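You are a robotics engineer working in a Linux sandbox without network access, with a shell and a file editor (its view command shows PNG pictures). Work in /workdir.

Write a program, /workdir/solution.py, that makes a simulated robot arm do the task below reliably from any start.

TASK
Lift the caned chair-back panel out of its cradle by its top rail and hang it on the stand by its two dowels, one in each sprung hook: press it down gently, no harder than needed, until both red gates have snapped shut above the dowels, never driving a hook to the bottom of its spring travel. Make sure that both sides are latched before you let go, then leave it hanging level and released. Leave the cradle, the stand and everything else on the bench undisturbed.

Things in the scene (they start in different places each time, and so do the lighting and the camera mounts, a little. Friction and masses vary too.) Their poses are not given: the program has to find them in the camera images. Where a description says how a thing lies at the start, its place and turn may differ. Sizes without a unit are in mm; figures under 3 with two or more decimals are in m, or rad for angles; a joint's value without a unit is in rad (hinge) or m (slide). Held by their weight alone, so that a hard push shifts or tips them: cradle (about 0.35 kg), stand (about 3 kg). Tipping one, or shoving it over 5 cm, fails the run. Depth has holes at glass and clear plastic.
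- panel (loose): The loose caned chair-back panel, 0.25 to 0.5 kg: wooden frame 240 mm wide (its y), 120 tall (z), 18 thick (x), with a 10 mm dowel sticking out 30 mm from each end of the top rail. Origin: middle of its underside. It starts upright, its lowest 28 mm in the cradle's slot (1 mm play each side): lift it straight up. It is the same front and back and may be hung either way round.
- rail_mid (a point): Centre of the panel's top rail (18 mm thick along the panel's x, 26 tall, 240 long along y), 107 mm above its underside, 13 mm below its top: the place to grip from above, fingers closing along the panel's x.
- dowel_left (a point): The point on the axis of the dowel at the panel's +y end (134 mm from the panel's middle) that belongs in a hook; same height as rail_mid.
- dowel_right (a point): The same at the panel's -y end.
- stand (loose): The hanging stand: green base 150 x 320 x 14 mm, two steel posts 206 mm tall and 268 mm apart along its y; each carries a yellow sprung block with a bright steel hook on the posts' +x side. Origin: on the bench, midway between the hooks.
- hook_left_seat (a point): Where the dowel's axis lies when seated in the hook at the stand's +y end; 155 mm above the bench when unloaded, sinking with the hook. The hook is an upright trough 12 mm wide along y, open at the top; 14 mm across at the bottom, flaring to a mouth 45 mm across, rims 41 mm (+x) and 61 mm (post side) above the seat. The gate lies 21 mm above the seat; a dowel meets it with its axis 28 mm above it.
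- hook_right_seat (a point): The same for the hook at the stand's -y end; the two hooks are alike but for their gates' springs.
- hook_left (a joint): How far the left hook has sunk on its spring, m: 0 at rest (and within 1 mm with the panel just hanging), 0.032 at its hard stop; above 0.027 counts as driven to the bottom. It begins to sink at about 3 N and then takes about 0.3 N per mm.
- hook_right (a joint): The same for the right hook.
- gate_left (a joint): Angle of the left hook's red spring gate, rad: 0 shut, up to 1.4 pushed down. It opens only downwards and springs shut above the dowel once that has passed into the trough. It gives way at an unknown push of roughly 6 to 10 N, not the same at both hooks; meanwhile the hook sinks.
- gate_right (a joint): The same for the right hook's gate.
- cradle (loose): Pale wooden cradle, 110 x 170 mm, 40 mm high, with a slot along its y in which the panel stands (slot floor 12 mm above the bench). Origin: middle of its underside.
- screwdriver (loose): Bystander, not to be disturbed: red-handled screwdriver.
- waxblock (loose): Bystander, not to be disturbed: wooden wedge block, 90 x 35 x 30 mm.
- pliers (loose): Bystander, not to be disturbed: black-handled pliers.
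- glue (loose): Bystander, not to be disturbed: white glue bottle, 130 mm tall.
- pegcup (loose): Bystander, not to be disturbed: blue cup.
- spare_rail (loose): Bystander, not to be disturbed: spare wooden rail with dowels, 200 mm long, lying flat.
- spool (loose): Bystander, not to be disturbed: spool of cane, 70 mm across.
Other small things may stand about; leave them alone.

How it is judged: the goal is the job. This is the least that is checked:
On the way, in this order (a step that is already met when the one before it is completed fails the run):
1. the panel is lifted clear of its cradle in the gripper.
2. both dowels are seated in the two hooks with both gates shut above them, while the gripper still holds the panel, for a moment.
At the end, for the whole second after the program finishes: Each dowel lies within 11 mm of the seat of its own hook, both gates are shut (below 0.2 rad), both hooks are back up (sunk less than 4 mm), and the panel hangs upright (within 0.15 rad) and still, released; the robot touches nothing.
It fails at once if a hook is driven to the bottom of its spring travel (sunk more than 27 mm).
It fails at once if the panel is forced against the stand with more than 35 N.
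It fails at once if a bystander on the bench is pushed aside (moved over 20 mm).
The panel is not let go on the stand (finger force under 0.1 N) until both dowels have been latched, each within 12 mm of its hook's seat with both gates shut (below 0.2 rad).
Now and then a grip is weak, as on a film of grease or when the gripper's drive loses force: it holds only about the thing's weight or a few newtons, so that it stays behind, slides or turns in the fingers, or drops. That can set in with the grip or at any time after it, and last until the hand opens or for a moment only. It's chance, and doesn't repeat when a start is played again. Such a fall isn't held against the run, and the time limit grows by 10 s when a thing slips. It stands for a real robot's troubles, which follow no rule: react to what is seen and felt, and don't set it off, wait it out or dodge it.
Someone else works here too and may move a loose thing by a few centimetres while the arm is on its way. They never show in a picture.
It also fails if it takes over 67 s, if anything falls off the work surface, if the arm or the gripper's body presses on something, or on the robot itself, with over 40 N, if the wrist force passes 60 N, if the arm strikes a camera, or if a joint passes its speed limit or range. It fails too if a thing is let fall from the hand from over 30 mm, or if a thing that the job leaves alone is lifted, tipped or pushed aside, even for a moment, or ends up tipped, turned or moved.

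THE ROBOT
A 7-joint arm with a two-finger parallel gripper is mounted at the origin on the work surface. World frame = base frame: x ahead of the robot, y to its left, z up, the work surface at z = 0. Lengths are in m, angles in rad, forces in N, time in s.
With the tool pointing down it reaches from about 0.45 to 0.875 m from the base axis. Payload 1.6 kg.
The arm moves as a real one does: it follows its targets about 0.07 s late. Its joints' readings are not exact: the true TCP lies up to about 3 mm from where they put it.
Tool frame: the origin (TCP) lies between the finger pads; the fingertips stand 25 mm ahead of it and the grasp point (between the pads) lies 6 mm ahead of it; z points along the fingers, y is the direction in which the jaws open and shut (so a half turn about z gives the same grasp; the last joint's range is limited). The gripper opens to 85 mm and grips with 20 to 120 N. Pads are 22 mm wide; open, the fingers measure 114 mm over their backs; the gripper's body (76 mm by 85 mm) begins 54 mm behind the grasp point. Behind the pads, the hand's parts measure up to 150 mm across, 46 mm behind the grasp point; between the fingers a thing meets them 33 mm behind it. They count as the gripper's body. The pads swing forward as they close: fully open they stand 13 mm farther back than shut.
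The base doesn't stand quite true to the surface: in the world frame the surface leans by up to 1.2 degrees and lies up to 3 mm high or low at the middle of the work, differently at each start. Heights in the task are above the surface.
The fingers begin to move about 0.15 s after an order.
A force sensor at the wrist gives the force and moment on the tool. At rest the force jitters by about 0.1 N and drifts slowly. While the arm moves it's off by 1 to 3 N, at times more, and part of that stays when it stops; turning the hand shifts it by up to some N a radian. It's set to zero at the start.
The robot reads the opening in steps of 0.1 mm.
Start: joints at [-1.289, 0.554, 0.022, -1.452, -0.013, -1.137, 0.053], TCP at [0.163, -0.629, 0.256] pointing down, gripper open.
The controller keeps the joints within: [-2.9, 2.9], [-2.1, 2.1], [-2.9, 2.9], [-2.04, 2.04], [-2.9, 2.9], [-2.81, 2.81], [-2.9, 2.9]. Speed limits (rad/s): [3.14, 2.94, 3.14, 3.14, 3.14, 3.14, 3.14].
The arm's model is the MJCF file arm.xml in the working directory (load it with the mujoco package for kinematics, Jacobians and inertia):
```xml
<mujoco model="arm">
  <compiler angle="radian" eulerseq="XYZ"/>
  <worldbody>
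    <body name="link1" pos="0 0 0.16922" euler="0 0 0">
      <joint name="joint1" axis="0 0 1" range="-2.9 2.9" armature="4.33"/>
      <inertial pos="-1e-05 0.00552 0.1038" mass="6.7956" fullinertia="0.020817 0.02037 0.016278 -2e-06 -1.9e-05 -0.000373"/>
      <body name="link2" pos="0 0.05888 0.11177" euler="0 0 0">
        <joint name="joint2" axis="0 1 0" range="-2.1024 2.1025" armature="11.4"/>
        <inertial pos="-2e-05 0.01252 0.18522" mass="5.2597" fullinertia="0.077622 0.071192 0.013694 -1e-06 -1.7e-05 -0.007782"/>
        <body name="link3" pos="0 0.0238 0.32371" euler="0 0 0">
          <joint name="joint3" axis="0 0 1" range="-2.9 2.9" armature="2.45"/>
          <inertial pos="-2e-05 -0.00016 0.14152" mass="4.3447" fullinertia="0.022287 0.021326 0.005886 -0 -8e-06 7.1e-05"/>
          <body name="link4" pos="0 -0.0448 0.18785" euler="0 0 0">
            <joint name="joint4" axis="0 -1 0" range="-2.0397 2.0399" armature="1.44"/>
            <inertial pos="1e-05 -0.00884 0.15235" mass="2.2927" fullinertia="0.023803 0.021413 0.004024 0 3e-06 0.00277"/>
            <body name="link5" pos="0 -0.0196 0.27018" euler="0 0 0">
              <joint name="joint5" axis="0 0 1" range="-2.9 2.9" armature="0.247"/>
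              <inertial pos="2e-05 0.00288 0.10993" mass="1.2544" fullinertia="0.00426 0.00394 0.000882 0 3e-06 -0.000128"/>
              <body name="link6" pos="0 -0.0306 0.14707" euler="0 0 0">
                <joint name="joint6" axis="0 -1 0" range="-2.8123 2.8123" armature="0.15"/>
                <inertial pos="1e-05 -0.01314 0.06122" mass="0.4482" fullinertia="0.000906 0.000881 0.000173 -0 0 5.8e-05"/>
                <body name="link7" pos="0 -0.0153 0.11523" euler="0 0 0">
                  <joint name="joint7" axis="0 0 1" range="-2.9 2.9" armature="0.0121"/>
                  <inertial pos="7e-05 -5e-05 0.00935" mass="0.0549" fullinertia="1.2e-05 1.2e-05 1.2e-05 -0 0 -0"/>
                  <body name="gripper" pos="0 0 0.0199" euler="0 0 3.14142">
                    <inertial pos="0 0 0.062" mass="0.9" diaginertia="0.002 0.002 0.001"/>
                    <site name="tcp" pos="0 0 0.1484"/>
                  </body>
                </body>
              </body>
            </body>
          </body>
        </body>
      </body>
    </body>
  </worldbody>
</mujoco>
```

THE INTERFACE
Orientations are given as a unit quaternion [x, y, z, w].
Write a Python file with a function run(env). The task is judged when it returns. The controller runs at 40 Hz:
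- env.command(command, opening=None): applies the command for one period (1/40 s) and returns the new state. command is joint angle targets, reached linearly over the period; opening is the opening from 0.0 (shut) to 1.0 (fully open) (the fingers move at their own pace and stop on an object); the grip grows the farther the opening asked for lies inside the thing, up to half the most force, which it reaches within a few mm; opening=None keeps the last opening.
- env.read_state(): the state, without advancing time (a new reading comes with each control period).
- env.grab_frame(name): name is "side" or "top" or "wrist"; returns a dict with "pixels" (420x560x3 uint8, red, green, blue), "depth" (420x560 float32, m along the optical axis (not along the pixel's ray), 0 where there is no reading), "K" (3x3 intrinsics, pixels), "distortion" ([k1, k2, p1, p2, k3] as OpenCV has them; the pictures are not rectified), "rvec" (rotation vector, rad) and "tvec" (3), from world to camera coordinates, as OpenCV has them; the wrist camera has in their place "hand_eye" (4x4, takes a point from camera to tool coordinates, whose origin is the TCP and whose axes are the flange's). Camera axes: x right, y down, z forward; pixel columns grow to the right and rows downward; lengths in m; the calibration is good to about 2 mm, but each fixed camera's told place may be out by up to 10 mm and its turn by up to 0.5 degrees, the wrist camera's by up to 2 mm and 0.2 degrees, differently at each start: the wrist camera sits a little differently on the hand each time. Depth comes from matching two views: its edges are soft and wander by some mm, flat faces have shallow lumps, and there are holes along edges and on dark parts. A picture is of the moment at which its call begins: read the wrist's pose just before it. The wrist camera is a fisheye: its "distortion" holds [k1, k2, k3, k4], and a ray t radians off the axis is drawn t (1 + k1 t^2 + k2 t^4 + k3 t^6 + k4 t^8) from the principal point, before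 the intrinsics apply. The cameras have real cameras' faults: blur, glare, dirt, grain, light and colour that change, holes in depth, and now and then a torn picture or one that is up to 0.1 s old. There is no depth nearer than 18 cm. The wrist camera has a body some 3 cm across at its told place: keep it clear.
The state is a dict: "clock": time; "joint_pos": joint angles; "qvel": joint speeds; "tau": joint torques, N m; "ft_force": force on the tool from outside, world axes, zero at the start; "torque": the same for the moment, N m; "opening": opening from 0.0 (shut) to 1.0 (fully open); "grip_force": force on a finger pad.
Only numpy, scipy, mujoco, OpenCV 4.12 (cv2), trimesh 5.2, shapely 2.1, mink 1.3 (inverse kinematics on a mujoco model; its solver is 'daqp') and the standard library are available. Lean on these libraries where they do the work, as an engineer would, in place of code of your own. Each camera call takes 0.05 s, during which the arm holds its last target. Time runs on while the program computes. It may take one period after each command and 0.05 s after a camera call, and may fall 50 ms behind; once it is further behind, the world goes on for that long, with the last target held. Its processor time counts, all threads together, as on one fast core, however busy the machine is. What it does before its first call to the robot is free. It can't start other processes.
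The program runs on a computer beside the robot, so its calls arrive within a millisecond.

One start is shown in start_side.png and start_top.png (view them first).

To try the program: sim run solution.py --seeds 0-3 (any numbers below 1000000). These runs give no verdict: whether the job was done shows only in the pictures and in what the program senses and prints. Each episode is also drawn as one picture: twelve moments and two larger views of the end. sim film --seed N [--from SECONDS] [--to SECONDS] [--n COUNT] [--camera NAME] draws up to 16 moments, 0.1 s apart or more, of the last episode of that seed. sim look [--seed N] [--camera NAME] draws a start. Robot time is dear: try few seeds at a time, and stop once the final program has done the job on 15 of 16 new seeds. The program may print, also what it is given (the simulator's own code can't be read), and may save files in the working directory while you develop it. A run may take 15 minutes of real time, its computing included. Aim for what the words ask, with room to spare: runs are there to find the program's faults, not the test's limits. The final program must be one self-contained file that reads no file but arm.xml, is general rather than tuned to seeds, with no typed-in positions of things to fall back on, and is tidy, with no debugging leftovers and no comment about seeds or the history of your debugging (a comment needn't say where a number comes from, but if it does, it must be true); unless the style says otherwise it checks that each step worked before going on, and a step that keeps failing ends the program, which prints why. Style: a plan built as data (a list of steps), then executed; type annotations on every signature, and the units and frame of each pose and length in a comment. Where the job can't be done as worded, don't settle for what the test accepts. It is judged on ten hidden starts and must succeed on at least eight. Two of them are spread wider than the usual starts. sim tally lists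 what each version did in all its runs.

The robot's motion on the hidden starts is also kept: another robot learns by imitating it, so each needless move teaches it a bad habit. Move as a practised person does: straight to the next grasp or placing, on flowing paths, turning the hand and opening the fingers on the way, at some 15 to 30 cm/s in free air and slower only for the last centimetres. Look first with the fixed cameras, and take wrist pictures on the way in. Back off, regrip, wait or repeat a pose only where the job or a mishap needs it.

View /workdir/start_side.png

View /workdir/start_top.png

```bash
cd /workdir; ls -la; cat arm.xml | head -5; sim --help; sim run --help; sim film --help; sim look --help; nproc; python -V
```

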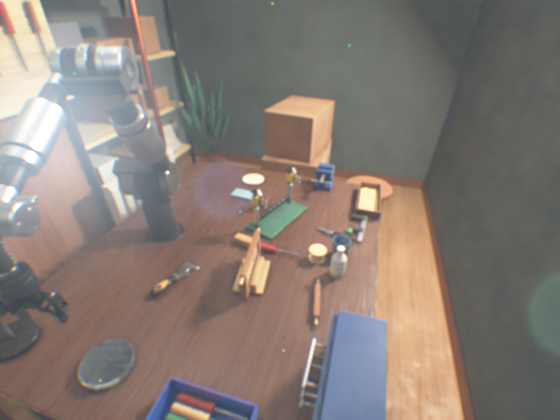

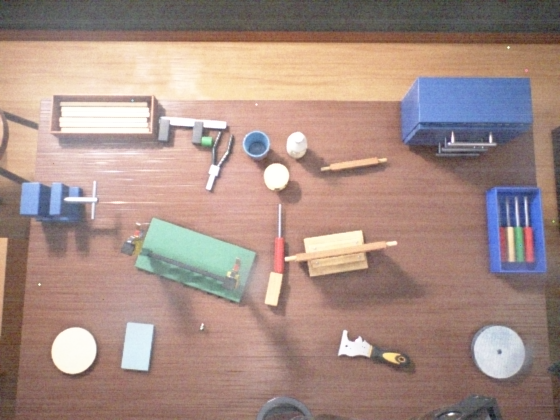

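```text
total 620
drwxr-xr-x  3 agent agent   4096 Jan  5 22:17 .
drwxr-xr-x 23 root  root    4096 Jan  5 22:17 ..
-rw-r--r--  1 agent agent   2410 Jan  1  1970 arm.xml
drwxr-xr-x  2 agent agent   4096 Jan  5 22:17 pics
-rw-r--r--  1 agent agent 260743 Jan  1  1970 start_side.png
-rw-r--r--  1 agent agent 354160 Jan  1  1970 start_top.png
<mujoco model="arm">
  <compiler angle="radian" eulerseq="XYZ"/>
  <worldbody>
    <body name="link1" pos="0 0 0.16922" euler="0 0 0">
      <joint name="joint1" axis="0 0 1" range="-2.9 2.9" armature="4.33"/>
usage: sim [-h] {run,look,film,tally} ...

positional arguments:
  {run,look,film,tally}

options:
  -h, --help            show this help message and exit
usage: sim run [-h] [--seeds SEEDS] [--film] program

positional arguments:
  program

options:
  -h, --help     show this help message and exit
  --seeds SEEDS
  --film
usage: sim film [-h] [--seed SEED] [--from START] [--to STOP] [--n N]
                [--camera CAMERA]

options:
  -h, --help       show this help message and exit
  --seed SEED
  --from START
  --to STOP
  --n N
  --camera CAMERA
usage: sim look [-h] [--seed SEED] [--camera CAMERA]

options:
  -h, --help       show this help message and exit
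  --seed SEED
  --camera CAMERA
4
Python 3.13.15
```

```bash
cd /workdir; mkdir -p dev data; cat > dev/cap.py <<'E'
import pickle, numpy as np, glob
def run(env):
    s=env.read_state()
    d={'s':s}
    for n in ['top','side','wrist']:
        d[n]=[env.grab_frame(n) for _ in range(3)]
    tag='%.5f'%d['top'][0]['tvec'][0]
    pickle.dump(d,open(f'/workdir/data/cap_{tag}.pkl','wb'))
    print(tag, s)
    for n in ['top','side','wrist']:
        print(n,{k:np.round(v,4).tolist() for k,v in d[n][0].items() if k not in('pixels','depth')})
E
sim run dev/cap.py --seeds 0-5; ls data pics
```

```text
seed 0: ran (1.75 s)
  peaks (forces smoothed over 0.04 s; joint_speed as a share of its limit): {'wrist_N': 0.04, 'joint_speed': 0.0}
  printed:
    0.00365 {'clock': 0.0, 'joint_pos': array([-1.28880086,  0.55371062,  0.02248425, -1.45153559, -0.01292215,
           -1.13659525,  0.05281817]), 'qvel': array([-7.51935107e-04, -8.17207689e-05, -4.66547826e-04,  1.08036157e-03,
           -2.19693480e-04, -2.94472794e-04,  1.27005923e-04]), 'tau': array([-2.50168464e-01, -4.53588144e+01, -1.67056073e+00,  1.43337458e+01,
           -5.45427010e-01,  3.78227313e-03,  5.51813981e-02]), 'ft_force': array([0., 0., 0.]), 'torque': array([-0.00362188, -0.00234277, -0.00544788]), 'grip_force': 0.0, 'opening': 0.9996955503512881}
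    top {'K': [[470.3912, 0.0, 279.5], [0.0, 470.3912, 209.5], [0.0, 0.0, 1.0]], 'distortion': [0.0, 0.0, 0.0, 0.0, 0.0], 'rvec': [2.1335, -2.1567, 0.1396], 'tvec': [0.0036, 0.6011, 1.2794]}
    side {'K': [[290.75, 0.0, 285.0], [0.0, 290.75, 228.0], [0.0, 0.0, 1.0]], 'distortion': [-0.0284, 0.0, 0.0, 0.0, 0.0], 'rvec': [2.176, 0.2737, -0.1302], 'tvec': [-0.5698, 0.0158, 1.3248]}
    wrist {'K': [[156.1642, 0.0, 281.3958], [0.0, 156.1642, 211.4833], [0.0, 0.0, 1.0]], 'distortion': [0.0717, -0.0273, 0.0027, -0.0004], 'hand_eye': [[0.0002, -0.9516, -0.3074, 0.0791], [1.0, 0.0003, -0.0002, -0.0072], [0.0003, -0.3074, 0.9516, -0.1183], [0.0, 0.0, 0.0, 1.0]]}
seed 1: ran (1.75 s)
  peaks (forces smoothed over 0.04 s; joint_speed as a share of its limit): {'wrist_N': 0.02, 'joint_speed': 0.0}
  printed:
    0.03023 {'clock': 0.0, 'joint_pos': array([-1.28882851,  0.55372292,  0.02245785, -1.45154693, -0.01292415,
           -1.13656206,  0.05279498]), 'qvel': array([-5.98333845e-04,  1.84315298e-04,  6.37552965e-04,  1.09490251e-03,
            1.83902146e-04,  1.98232520e-04,  9.53297791e-05]), 'tau': array([ 6.04484455e-01, -4.55752139e+01, -1.37937920e+00,  1.43464777e+01,
           -4.56038567e-01,  1.34645679e-02,  5.42551740e-02]), 'ft_force': array([0., 0., 0.]), 'torque': array([ 0.00537603, -0.0123001 ,  0.00363911]), 'grip_force': 0.0, 'opening': 0.9996955503512881}
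    top {'K': [[470.3912, 0.0, 279.5], [0.0, 470.3912, 209.5], [0.0, 0.0, 1.0]], 'distortion': [0.0, 0.0, 0.0, 0.0, 0.0], 'rvec': [2.1297, -2.1733, 0.1374], 'tvec': [0.0302, 0.5929, 1.3018]}
    side {'K': [[290.75, 0.0, 285.0], [0.0, 290.75, 228.0], [0.0, 0.0, 1.0]], 'distortion': [-0.0284, 0.0, 0.0, 0.0, 0.0], 'rvec': [2.2074, 0.2245, -0.1689], 'tvec': [-0.5721, 0.0425, 1.3269]}
    wrist {'K': [[156.1642, 0.0, 281.3958], [0.0, 156.1642, 211.4833], [0.0, 0.0, 1.0]], 'distortion': [0.0717, -0.0273, 0.0027, -0.0004], 'hand_eye': [[0.0002, -0.9516, -0.3074, 0.0791], [1.0, 0.0003, -0.0002, -0.0072], [0.0003, -0.3074, 0.9516, -0.1183], [0.0, 0.0, 0.0, 1.0]]}
seed 2: ran (1.75 s)
  peaks (forces smoothed over 0.04 s; joint_speed as a share of its limit): {'wrist_N': 0.03, 'joint_speed': 0.0}
  printed:
    -0.01047 {'clock': 0.0, 'joint_pos': array([-1.28876433,  0.55372073,  0.02247567, -1.45253543, -0.01293045,
           -1.13655548,  0.05280287]), 'qvel': array([ 0.00043121,  0.00032332,  0.0003934 , -0.0010784 ,  0.00021628,
            0.00042364,  0.00012721]), 'tau': array([-6.16448039e-01, -4.52831281e+01, -1.78965627e+00,  1.27248448e+01,
           -5.37313095e-01,  8.71972107e-03, -9.57001191e-03]), 'ft_force': array([0., 0., 0.]), 'torque': array([ 0.00135393,  0.00706356, -0.00384708]), 'grip_force': 0.0, 'opening': 0.9996955503512881}
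    top {'K': [[470.3912, 0.0, 279.5], [0.0, 470.3912, 209.5], [0.0, 0.0, 1.0]], 'distortion': [0.0, 0.0, 0.0, 0.0, 0.0], 'rvec': [2.1637, -2.1324, 0.1705], 'tvec': [-0.0105, 0.6049, 1.2988]}
    side {'K': [[290.75, 0.0, 285.0], [0.0, 290.75, 228.0], [0.0, 0.0, 1.0]], 'distortion': [-0.0284, 0.0, 0.0, 0.0, 0.0], 'rvec': [2.2163, 0.2787, -0.1073], 'tvec': [-0.5858, -0.0058, 1.3222]}
    wrist {'K': [[156.1642, 0.0, 281.3958], [0.0, 156.1642, 211.4833], [0.0, 0.0, 1.0]], 'distortion': [0.0717, -0.0273, 0.0027, -0.0004], 'hand_eye': [[0.0002, -0.9516, -0.3074, 0.0791], [1.0, 0.0003, -0.0002, -0.0072], [0.0003, -0.3074, 0.9516, -0.1183], [0.0, 0.0, 0.0, 1.0]]}
seed 3: ran (1.75 s)
  peaks (forces smoothed over 0.04 s; joint_speed as a share of its limit): {'wrist_N': 0.02, 'joint_speed': 0.0}
  printed:
    0.00755 {'clock': 0.0, 'joint_pos': array([-1.28875474,  0.55371805,  0.02246808, -1.45252911, -0.01289925,
           -1.13656826,  0.05280653]), 'qvel': array([ 5.44539118e-05,  5.49793377e-04,  1.52869622e-04, -1.36234231e-04,
            1.63192912e-05, -8.75549873e-04,  1.32202067e-04]), 'tau': array([-1.20736847e+00, -4.57296056e+01, -1.98266841e+00,  1.25716797e+01,
           -5.59824575e-01,  2.14934987e-02,  6.66962635e-02]), 'ft_force': array([0., 0., 0.]), 'torque': array([-0.00357798, -0.00497404, -0.00760617]), 'grip_force': 0.0, 'opening': 0.9996955503512881}
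    top {'K': [[470.3912, 0.0, 279.5], [0.0, 470.3912, 209.5], [0.0, 0.0, 1.0]], 'distortion': [0.0, 0.0, 0.0, 0.0, 0.0], 'rvec': [2.1705, -2.1213, 0.1339], 'tvec': [0.0075, 0.577, 1.3036]}
    side {'K': [[290.75, 0.0, 285.0], [0.0, 290.75, 228.0], [0.0, 0.0, 1.0]], 'distortion': [-0.0284, 0.0, 0.0, 0.0, 0.0], 'rvec': [2.1993, 0.2836, -0.1034], 'tvec': [-0.5614, 0.0037, 1.2889]}
    wrist {'K': [[156.1642, 0.0, 281.3958], [0.0, 156.1642, 211.4833], [0.0, 0.0, 1.0]], 'distortion': [0.0717, -0.0273, 0.0027, -0.0004], 'hand_eye': [[0.0002, -0.9516, -0.3074, 0.0791], [1.0, 0.0003, -0.0002, -0.0072], [0.0003, -0.3074, 0.9516, -0.1183], [0.0, 0.0, 0.0, 1.0]]}
seed 4: ran (1.75 s)
  peaks (forces smoothed over 0.04 s; joint_speed as a share of its limit): {'wrist_N': 0.03, 'joint_speed': 0.0}
  printed:
    0.01428 {'clock': 0.0, 'joint_pos': array([-1.28881952,  0.55372258,  0.02246476, -1.45152888, -0.01292068,
           -1.13656831,  0.05278154]), 'qvel': array([-0.00032172, -0.00024582, -0.00018479,  0.00036243,  0.00015372,
           -0.00021027, -0.00010863]), 'tau': array([ 4.84452845e-01, -4.58236304e+01, -1.52834414e+00,  1.42568541e+01,
           -5.27905798e-01,  6.82596145e-02, -2.40959849e-02]), 'ft_force': array([0., 0., 0.]), 'torque': array([ 0.01412783, -0.0101472 ,  0.01517167]), 'grip_force': 0.0, 'opening': 0.9996955503512881}
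    top {'K': [[470.3912, 0.0, 279.5], [0.0, 470.3912, 209.5], [0.0, 0.0, 1.0]], 'distortion': [0.0, 0.0, 0.0, 0.0, 0.0], 'rvec': [2.154, -2.1359, 0.137], 'tvec': [0.0143, 0.598, 1.3023]}
    side {'K': [[290.75, 0.0, 285.0], [0.0, 290.75, 228.0], [0.0, 0.0, 1.0]], 'distortion': [-0.0284, 0.0, 0.0, 0.0, 0.0], 'rvec': [2.1903, 0.3086, -0.1725], 'tvec': [-0.5332, 0.0168, 1.3806]}
    wrist {'K': [[156.1642, 0.0, 281.3958], [0.0, 156.1642, 211.4833], [0.0, 0.0, 1.0]], 'distortion': [0.0717, -0.0273, 0.0027, -0.0004], 'hand_eye': [[0.0002, -0.9516, -0.3074, 0.0791], [1.0, 0.0003, -0.0002, -0.0072], [0.0003, -0.3074, 0.9516, -0.1183], [0.0, 0.0, 0.0, 1.0]]}
seed 5: ran (1.75 s)
  peaks (forces smoothed over 0.04 s; joint_speed as a share of its limit): {'wrist_N': 0.02, 'joint_speed': 0.0}
  printed:
    0.01045 {'clock': 0.0, 'joint_pos': array([-1.28877871,  0.55370974,  0.02246957, -1.45155521, -0.01291368,
           -1.13658733,  0.05277802]), 'qvel': array([-2.80413619e-04, -5.41085736e-04,  1.97945784e-04, -6.75636283e-05,
            2.44067376e-04, -2.99152732e-04, -4.64767895e-04]), 'tau': array([-3.25065502e-01, -4.51870974e+01, -1.67693247e+00,  1.42961485e+01,
           -5.73609306e-01,  6.00297003e-03,  7.95604704e-02]), 'ft_force': array([0., 0., 0.]), 'torque': array([-0.00119396,  0.00319586,  0.005123  ]), 'grip_force': 0.0, 'opening': 0.9996955503512881}
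    top {'K': [[470.3912, 0.0, 279.5], [0.0, 470.3912, 209.5], [0.0, 0.0, 1.0]], 'distortion': [0.0, 0.0, 0.0, 0.0, 0.0], 'rvec': [2.1304, -2.1711, 0.1459], 'tvec': [0.0105, 0.5873, 1.2877]}
    side {'K': [[290.75, 0.0, 285.0], [0.0, 290.75, 228.0], [0.0, 0.0, 1.0]], 'distortion': [-0.0284, 0.0, 0.0, 0.0, 0.0], 'rvec': [2.1773, 0.2345, -0.1426], 'tvec': [-0.5585, 0.056, 1.3215]}
    wrist {'K': [[156.1642, 0.0, 281.3958], [0.0, 156.1642, 211.4833], [0.0, 0.0, 1.0]], 'distortion': [0.0717, -0.0273, 0.0027, -0.0004], 'hand_eye': [[0.0002, -0.9516, -0.3074, 0.0791], [1.0, 0.0003, -0.0002, -0.0072], [0.0003, -0.3074, 0.9516, -0.1183], [0.0, 0.0, 0.0, 1.0]]}
6 run
data:
cap_-0.01047.pkl
cap_0.00365.pkl
cap_0.00755.pkl
cap_0.01045.pkl
cap_0.01428.pkl
cap_0.03023.pkl

pics:
```

```bash
cd /workdir; cat > dev/v1.py <<'E'
import pickle,glob,numpy as np,cv2,os
fs=sorted(glob.glob('data/cap_*.pkl'),key=os.path.getmtime)
ims=[];hs=[];ss=[]
for f in fs:
    d=pickle.load(open(f,'rb')); fr=d['top'][0]
    R=cv2.Rodrigues(np.array(fr['rvec']))[0];t=np.array(fr['tvec']);K=np.array(fr['K'])
    v,u=np.mgrid[:420,:560];z=fr['depth']
    P=(np.stack([(u-K[0,2])/K[0,0]*z,(v-K[1,2])/K[1,1]*z,z],-1)-t)@R
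    h=cv2.applyColorMap(np.clip((P[...,2]+.02)/.24*255,0,255).astype('u1'),cv2.COLORMAP_TURBO);h[z==0]=0
    ims.append(fr['pixels'][...,::-1]);hs.append(h);ss.append(d['side'][0]['pixels'][...,::-1])
    print(-R.T@t, -cv2.Rodrigues(np.array(d['side'][0]['rvec']))[0].T@d['side'][0]['tvec'])
g=lambda a:np.vstack([np.hstack(a[:3]),np.hstack(a[3:6])])
cv2.imwrite('pics/a.png',g(ims));cv2.imwrite('pics/b.png',g(hs));cv2.imwrite('pics/c.png',g(ss))
cv2.imwrite('pics/d.png',d['wrist'][0]['pixels'][...,::-1])
E
python dev/v1.py
```

View /workdir/pics/a.png

View /workdir/pics/b.png

View /workdir/pics/c.png

View /workdir/pics/d.png

```text
[0.39525743 0.00386972 1.36972309] [ 0.7706904  -0.86795752  0.79309203]
[ 0.41792668 -0.01383512  1.35031731] [ 0.80728096 -0.89988396  0.78647627]
[0.41765357 0.01477832 1.36838503] [ 0.82006307 -0.87627347  0.80581743]
[0.40510521 0.00924377 1.37435023] [ 0.8011701  -0.88221274  0.81920836]
[4.07536845e-01 5.16981515e-04 1.35537752e+00] [ 0.78781363 -0.89475103  0.80015301]
[0.4129828  0.00442985 1.37235303] [ 0.83184889 -0.90276383  0.8268015 ]
```

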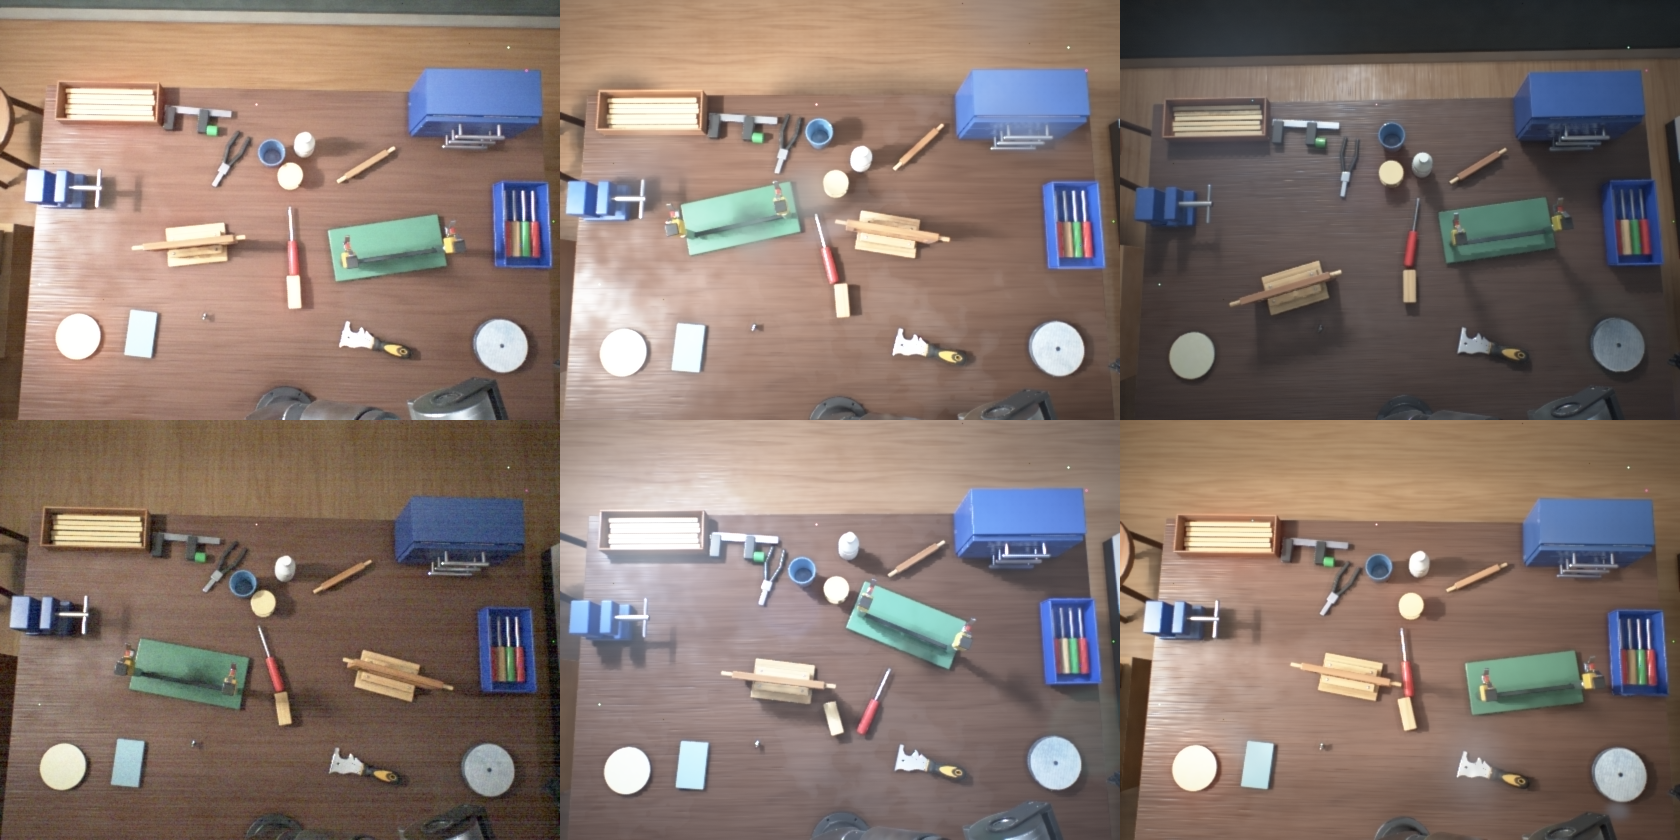

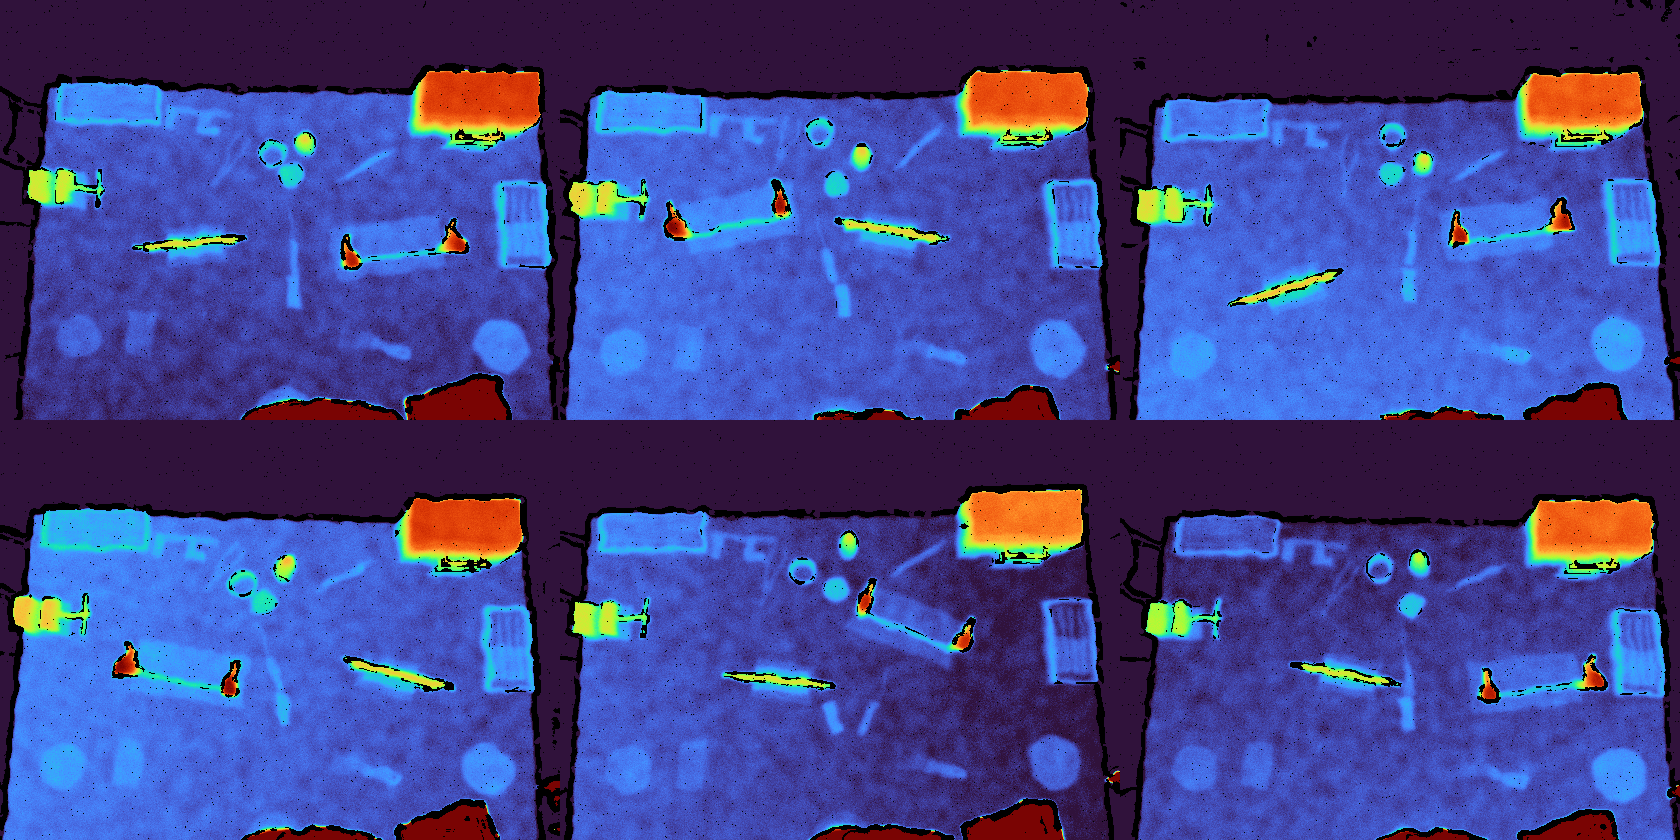

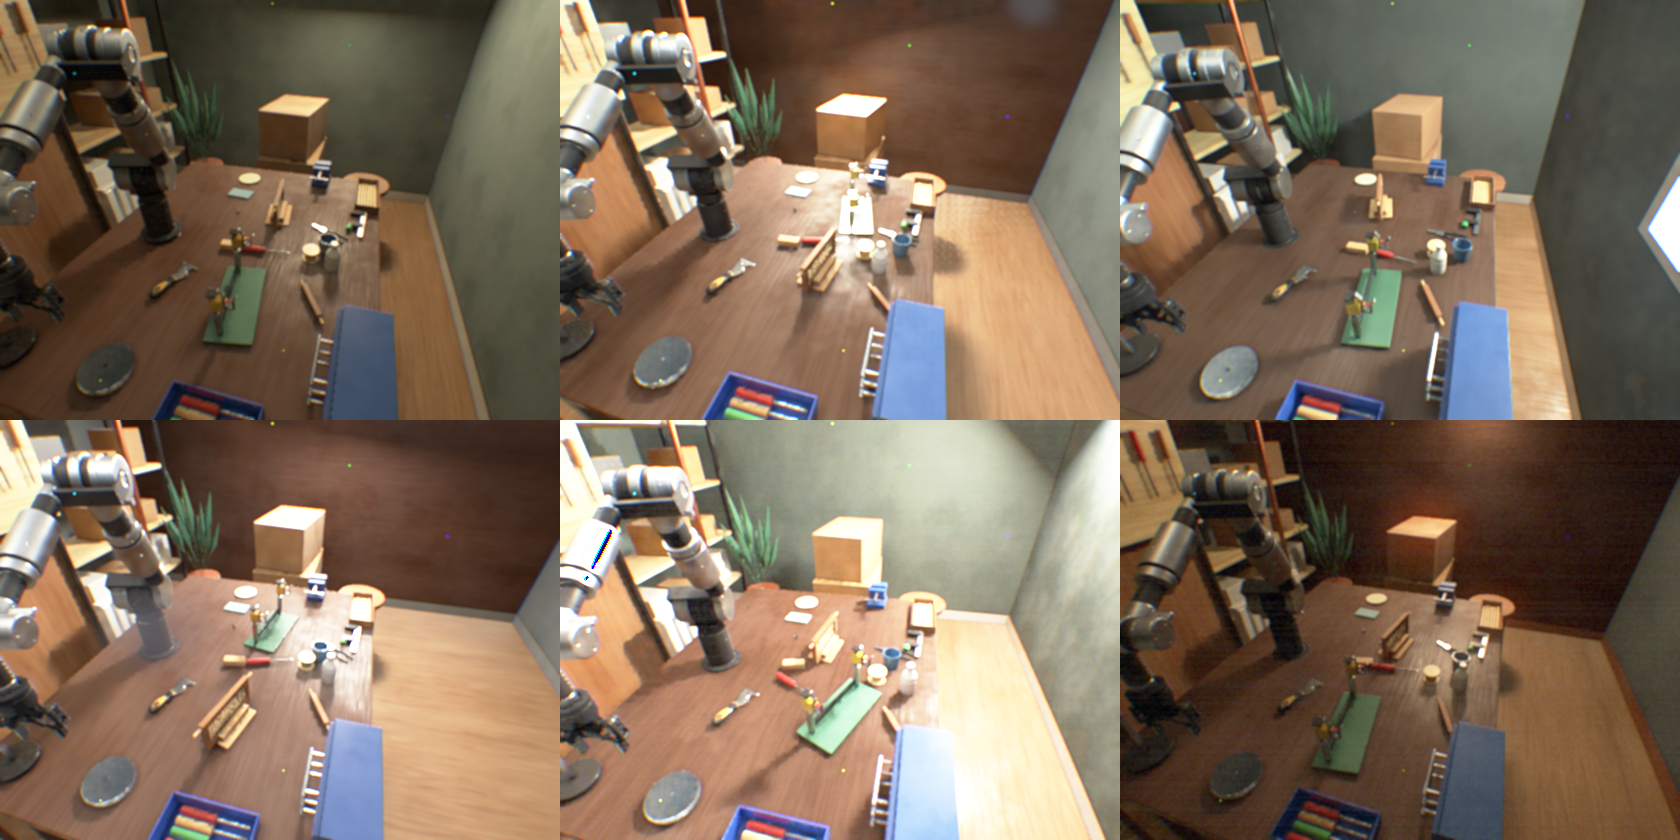

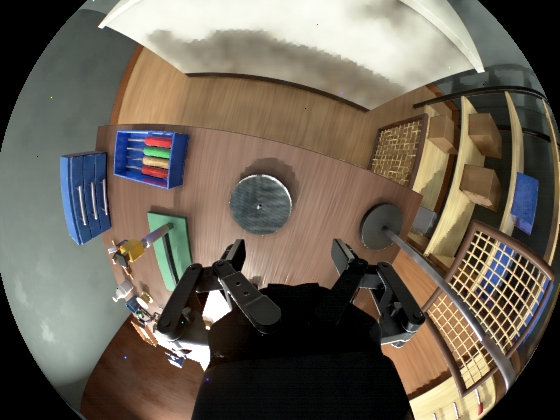

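```bash
cd /workdir; cat > dev/lib0.py <<'E'
import pickle, numpy as np, cv2, mujoco, mink, time
from scipy.spatial.transform import Rotation as Rot
def cloud(fr):
    R=cv2.Rodrigues(np.array(fr['rvec']))[0];t=np.array(fr['tvec']);K=np.array(fr['K'])
    v,u=np.mgrid[:420,:560];z=fr['depth']
    return (np.stack([(u-K[0,2])/K[0,0]*z,(v-K[1,2])/K[1,1]*z,z],-1)-t)@R, z>0
def coarse(fr):
    P,ok=cloud(fr)
    p=P[::4,::4][ok[::4,::4]]; c=np.zeros(3)
    for tol in(.04,.015,.008,.005):
        A=np.c_[p[:,:2],np.ones(len(p))];m=abs(A@c-p[:,2])<tol
        c=np.linalg.lstsq(A[m],p[m,2],rcond=None)[0]
    h=np.where(ok,P[...,2]-P[...,:2]@c[:2]-c[2],-1)
    n,lab=cv2.connectedComponents(cv2.morphologyEx((h>.085).astype('u1'),cv2.MORPH_CLOSE,np.ones((3,3))))
    posts=[];panel=None
    for i in range(1,n):
        m=(lab==i)&(h>.085)
        if m.sum()<30: continue
        q=P[m];top=np.percentile(h[m],85)
        (cx,cy),(a,b),ang=cv2.minAreaRect(q[:,:2].astype('f4'))
        if .2<max(a,b)<.33 and min(a,b)<.05 and .1<top<.14:
            d=np.linalg.svd(q[:,:2]-q[:,:2].mean(0),full_matrices=False)[2][0];d*=np.sign(d[1])
            panel=np.array([cx,cy,c@[cx,cy,1],np.arctan2(-d[0],d[1])])
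        if max(a,b)<.12 and .17<top<.23: posts.append(q[h[m]>.15,:2].mean(0))
    for a in posts:
        for b in posts:
            if abs(np.linalg.norm(a-b)-.268)<.02 and a[1]>b[1]:
                d=a-b;m=(a+b)/2;stand=np.array([*m,c@[*m,1],np.arctan2(-d[0],d[1])])
    return panel,stand,c
class Arm:
    def __init__(s,env):
        s.env=env;s.m=mujoco.MjModel.from_xml_path('arm.xml');s.d=mujoco.MjData(s.m)
        s.cfg=mink.Configuration(s.m);s.s=env.read_state();s.cfg.update(s.s['joint_pos'])
        s.t=mink.FrameTask('tcp','site',1.,1.);s.p=mink.PostureTask(s.m,np.array([0,0,1e-2,0,1e-2,0,0]),gain=.05);s.p.set_target(np.zeros(7))
        s.T=s.fk(s.s['joint_pos']);s.log=[];s.frames=[]
    def fk(s,q):
        s.d.qpos[:]=q;mujoco.mj_kinematics(s.m,s.d);T=np.eye(4);T[:3,:3]=s.d.site_xmat[0].reshape(3,3);T[:3,3]=s.d.site_xpos[0];return T
    def cmd(s,T,o=None):
        s.t.set_target(mink.SE3.from_matrix(T))
        for _ in range(2): s.cfg.integrate_inplace(mink.solve_ik(s.cfg,[s.t,s.p],1.,'daqp',damping=1e-6),1.)
        s.s=s.env.command(s.cfg.q,o);s.T=T;s.log.append(dict(s.s,T=s.fk(s.s['joint_pos']),cmd=T))
    def move(s,p,yaw,v=.25,o=None,tmin=.6):
        T0=s.T.copy();R=(Rot.from_euler('z',yaw)*Rot.from_euler('x',np.pi)).as_matrix()
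        rv=Rot.from_matrix(R@T0[:3,:3].T).as_rotvec()
        n=int(max(np.linalg.norm(p-T0[:3,3])/v,np.linalg.norm(rv)/1.,tmin)*40)
        for i in range(1,n+1):
            u=i/n;u=u*u*(3-2*u);T=np.eye(4);T[:3,:3]=Rot.from_rotvec(rv*u).as_matrix()@T0[:3,:3];T[:3,3]=T0[:3,3]+(p-T0[:3,3])*u
            s.cmd(T,o)
    def wait(s,t,o=None):
        for _ in range(int(t*40)): s.cmd(s.T,o)
    def snap(s,tag,name='wrist'):
        s.wait(.25);st=s.env.read_state();f=s.env.grab_frame(name);f['T']=s.fk(st['joint_pos']);f['tag']=tag;s.frames.append(f)
E
cat dev/lib0.py > dev/survey.py; cat >> dev/survey.py <<'E'
def run(env):
    a=Arm(env);top=env.grab_frame('top');panel,stand,c=coarse(top);print(panel,stand,c)
    def at(o,x,y,z): return o[:3]+Rot.from_euler('z',o[3]).apply([x,y,z])
    y=stand[3]-np.pi/2
    a.move(a.T[:3,3]+[0,0,.08],y)
    a.move(at(stand,.02,0,.36),y);a.snap('s_hi')
    a.move(at(stand,.02,0,.27),y);a.snap('s_lo')
    a.move(at(stand,.02,0,.17),y);a.snap('s_in')
    a.move(at(stand,.05,0.02,.10),y,o=.2);a.snap('s_in2')
    a.move(at(stand,.02,0,.30),y,o=.7)
    y=panel[3]-np.pi/2
    a.move(at(panel,0,0,.30),y);a.snap('p_hi')
    a.move(at(panel,0,0,.2),y);a.snap('p_lo')
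    a.move(at(panel,0,0,.113),y,v=.1);a.snap('p_at')
    a.wait(1,0.);a.snap('p_grip')
    a.move(at(panel,0,0,.36),y,v=.15);a.snap('p_up')
    y=stand[3]-np.pi/2
    a.move(at(stand,.02,.15,.36),y);a.snap('h_far')
    a.move(at(stand,.02,0,.36),y);a.snap('h_hi');a.snap('top','top')
    pickle.dump(dict(top=top,frames=a.frames,log=a.log,panel=panel,stand=stand,c=c),open('/workdir/data/survey_%.5f.pkl'%top['tvec'][0],'wb'))
E
python - <<'E'
import sys,glob;sys.path.insert(0,'dev')
from lib0 import *
for f in glob.glob('data/cap*'): print(*[np.round(x,3) for x in coarse(pickle.load(open(f,'rb'))['top'][0])])
E
sim run dev/survey.py --seeds 0
python - <<'E'
import pickle,cv2,numpy as np
d=pickle.load(open('data/survey_0.00365.pkl','rb'))
a=[f['pixels'][...,::-1] for f in d['frames']]
cv2.imwrite('pics/a.png',np.vstack([np.hstack(a[i:i+3]) for i in range(0,12,3)]))
E
```

View /workdir/pics/a.png

```text
[ 0.451  0.17  -0.004 -0.121] [ 0.588 -0.19  -0.01  -0.386] [-0.001  0.017 -0.006]
[ 0.537 -0.147  0.002 -0.179] [0.569 0.273 0.007 0.202] [-0.001  0.013  0.004]
[0.38  0.326 0.01  0.267] [ 0.525 -0.26   0.003  0.109] [-0.018  0.007  0.015]
[ 0.474  0.268 -0.001  0.11 ] [ 0.461 -0.293 -0.002  0.169] [ 0.018 -0.    -0.01 ]
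[ 0.468  0.166 -0.005 -0.173] [ 0.444 -0.338 -0.003  0.121] [-0.015 -0.003  0.002]
[ 0.481 -0.323  0.004 -0.229] [ 0.465  0.252  0.013 -0.179] [0.007 0.015 0.005]
seed 0: ran (20.8 s)
  peaks (forces smoothed over 0.04 s; joint_speed as a share of its limit): {'wrist_N': 8.23, 'joint_speed': 0.44}
  printed:
    [ 0.53721946 -0.14697731  0.00156189 -0.17928289] [0.56934281 0.27331455 0.00693402 0.20203292] [-0.00068457  0.01283423  0.003816  ]
seed 0 drawn, picture: /workdir/pics/film_7_0.png
1 run
```

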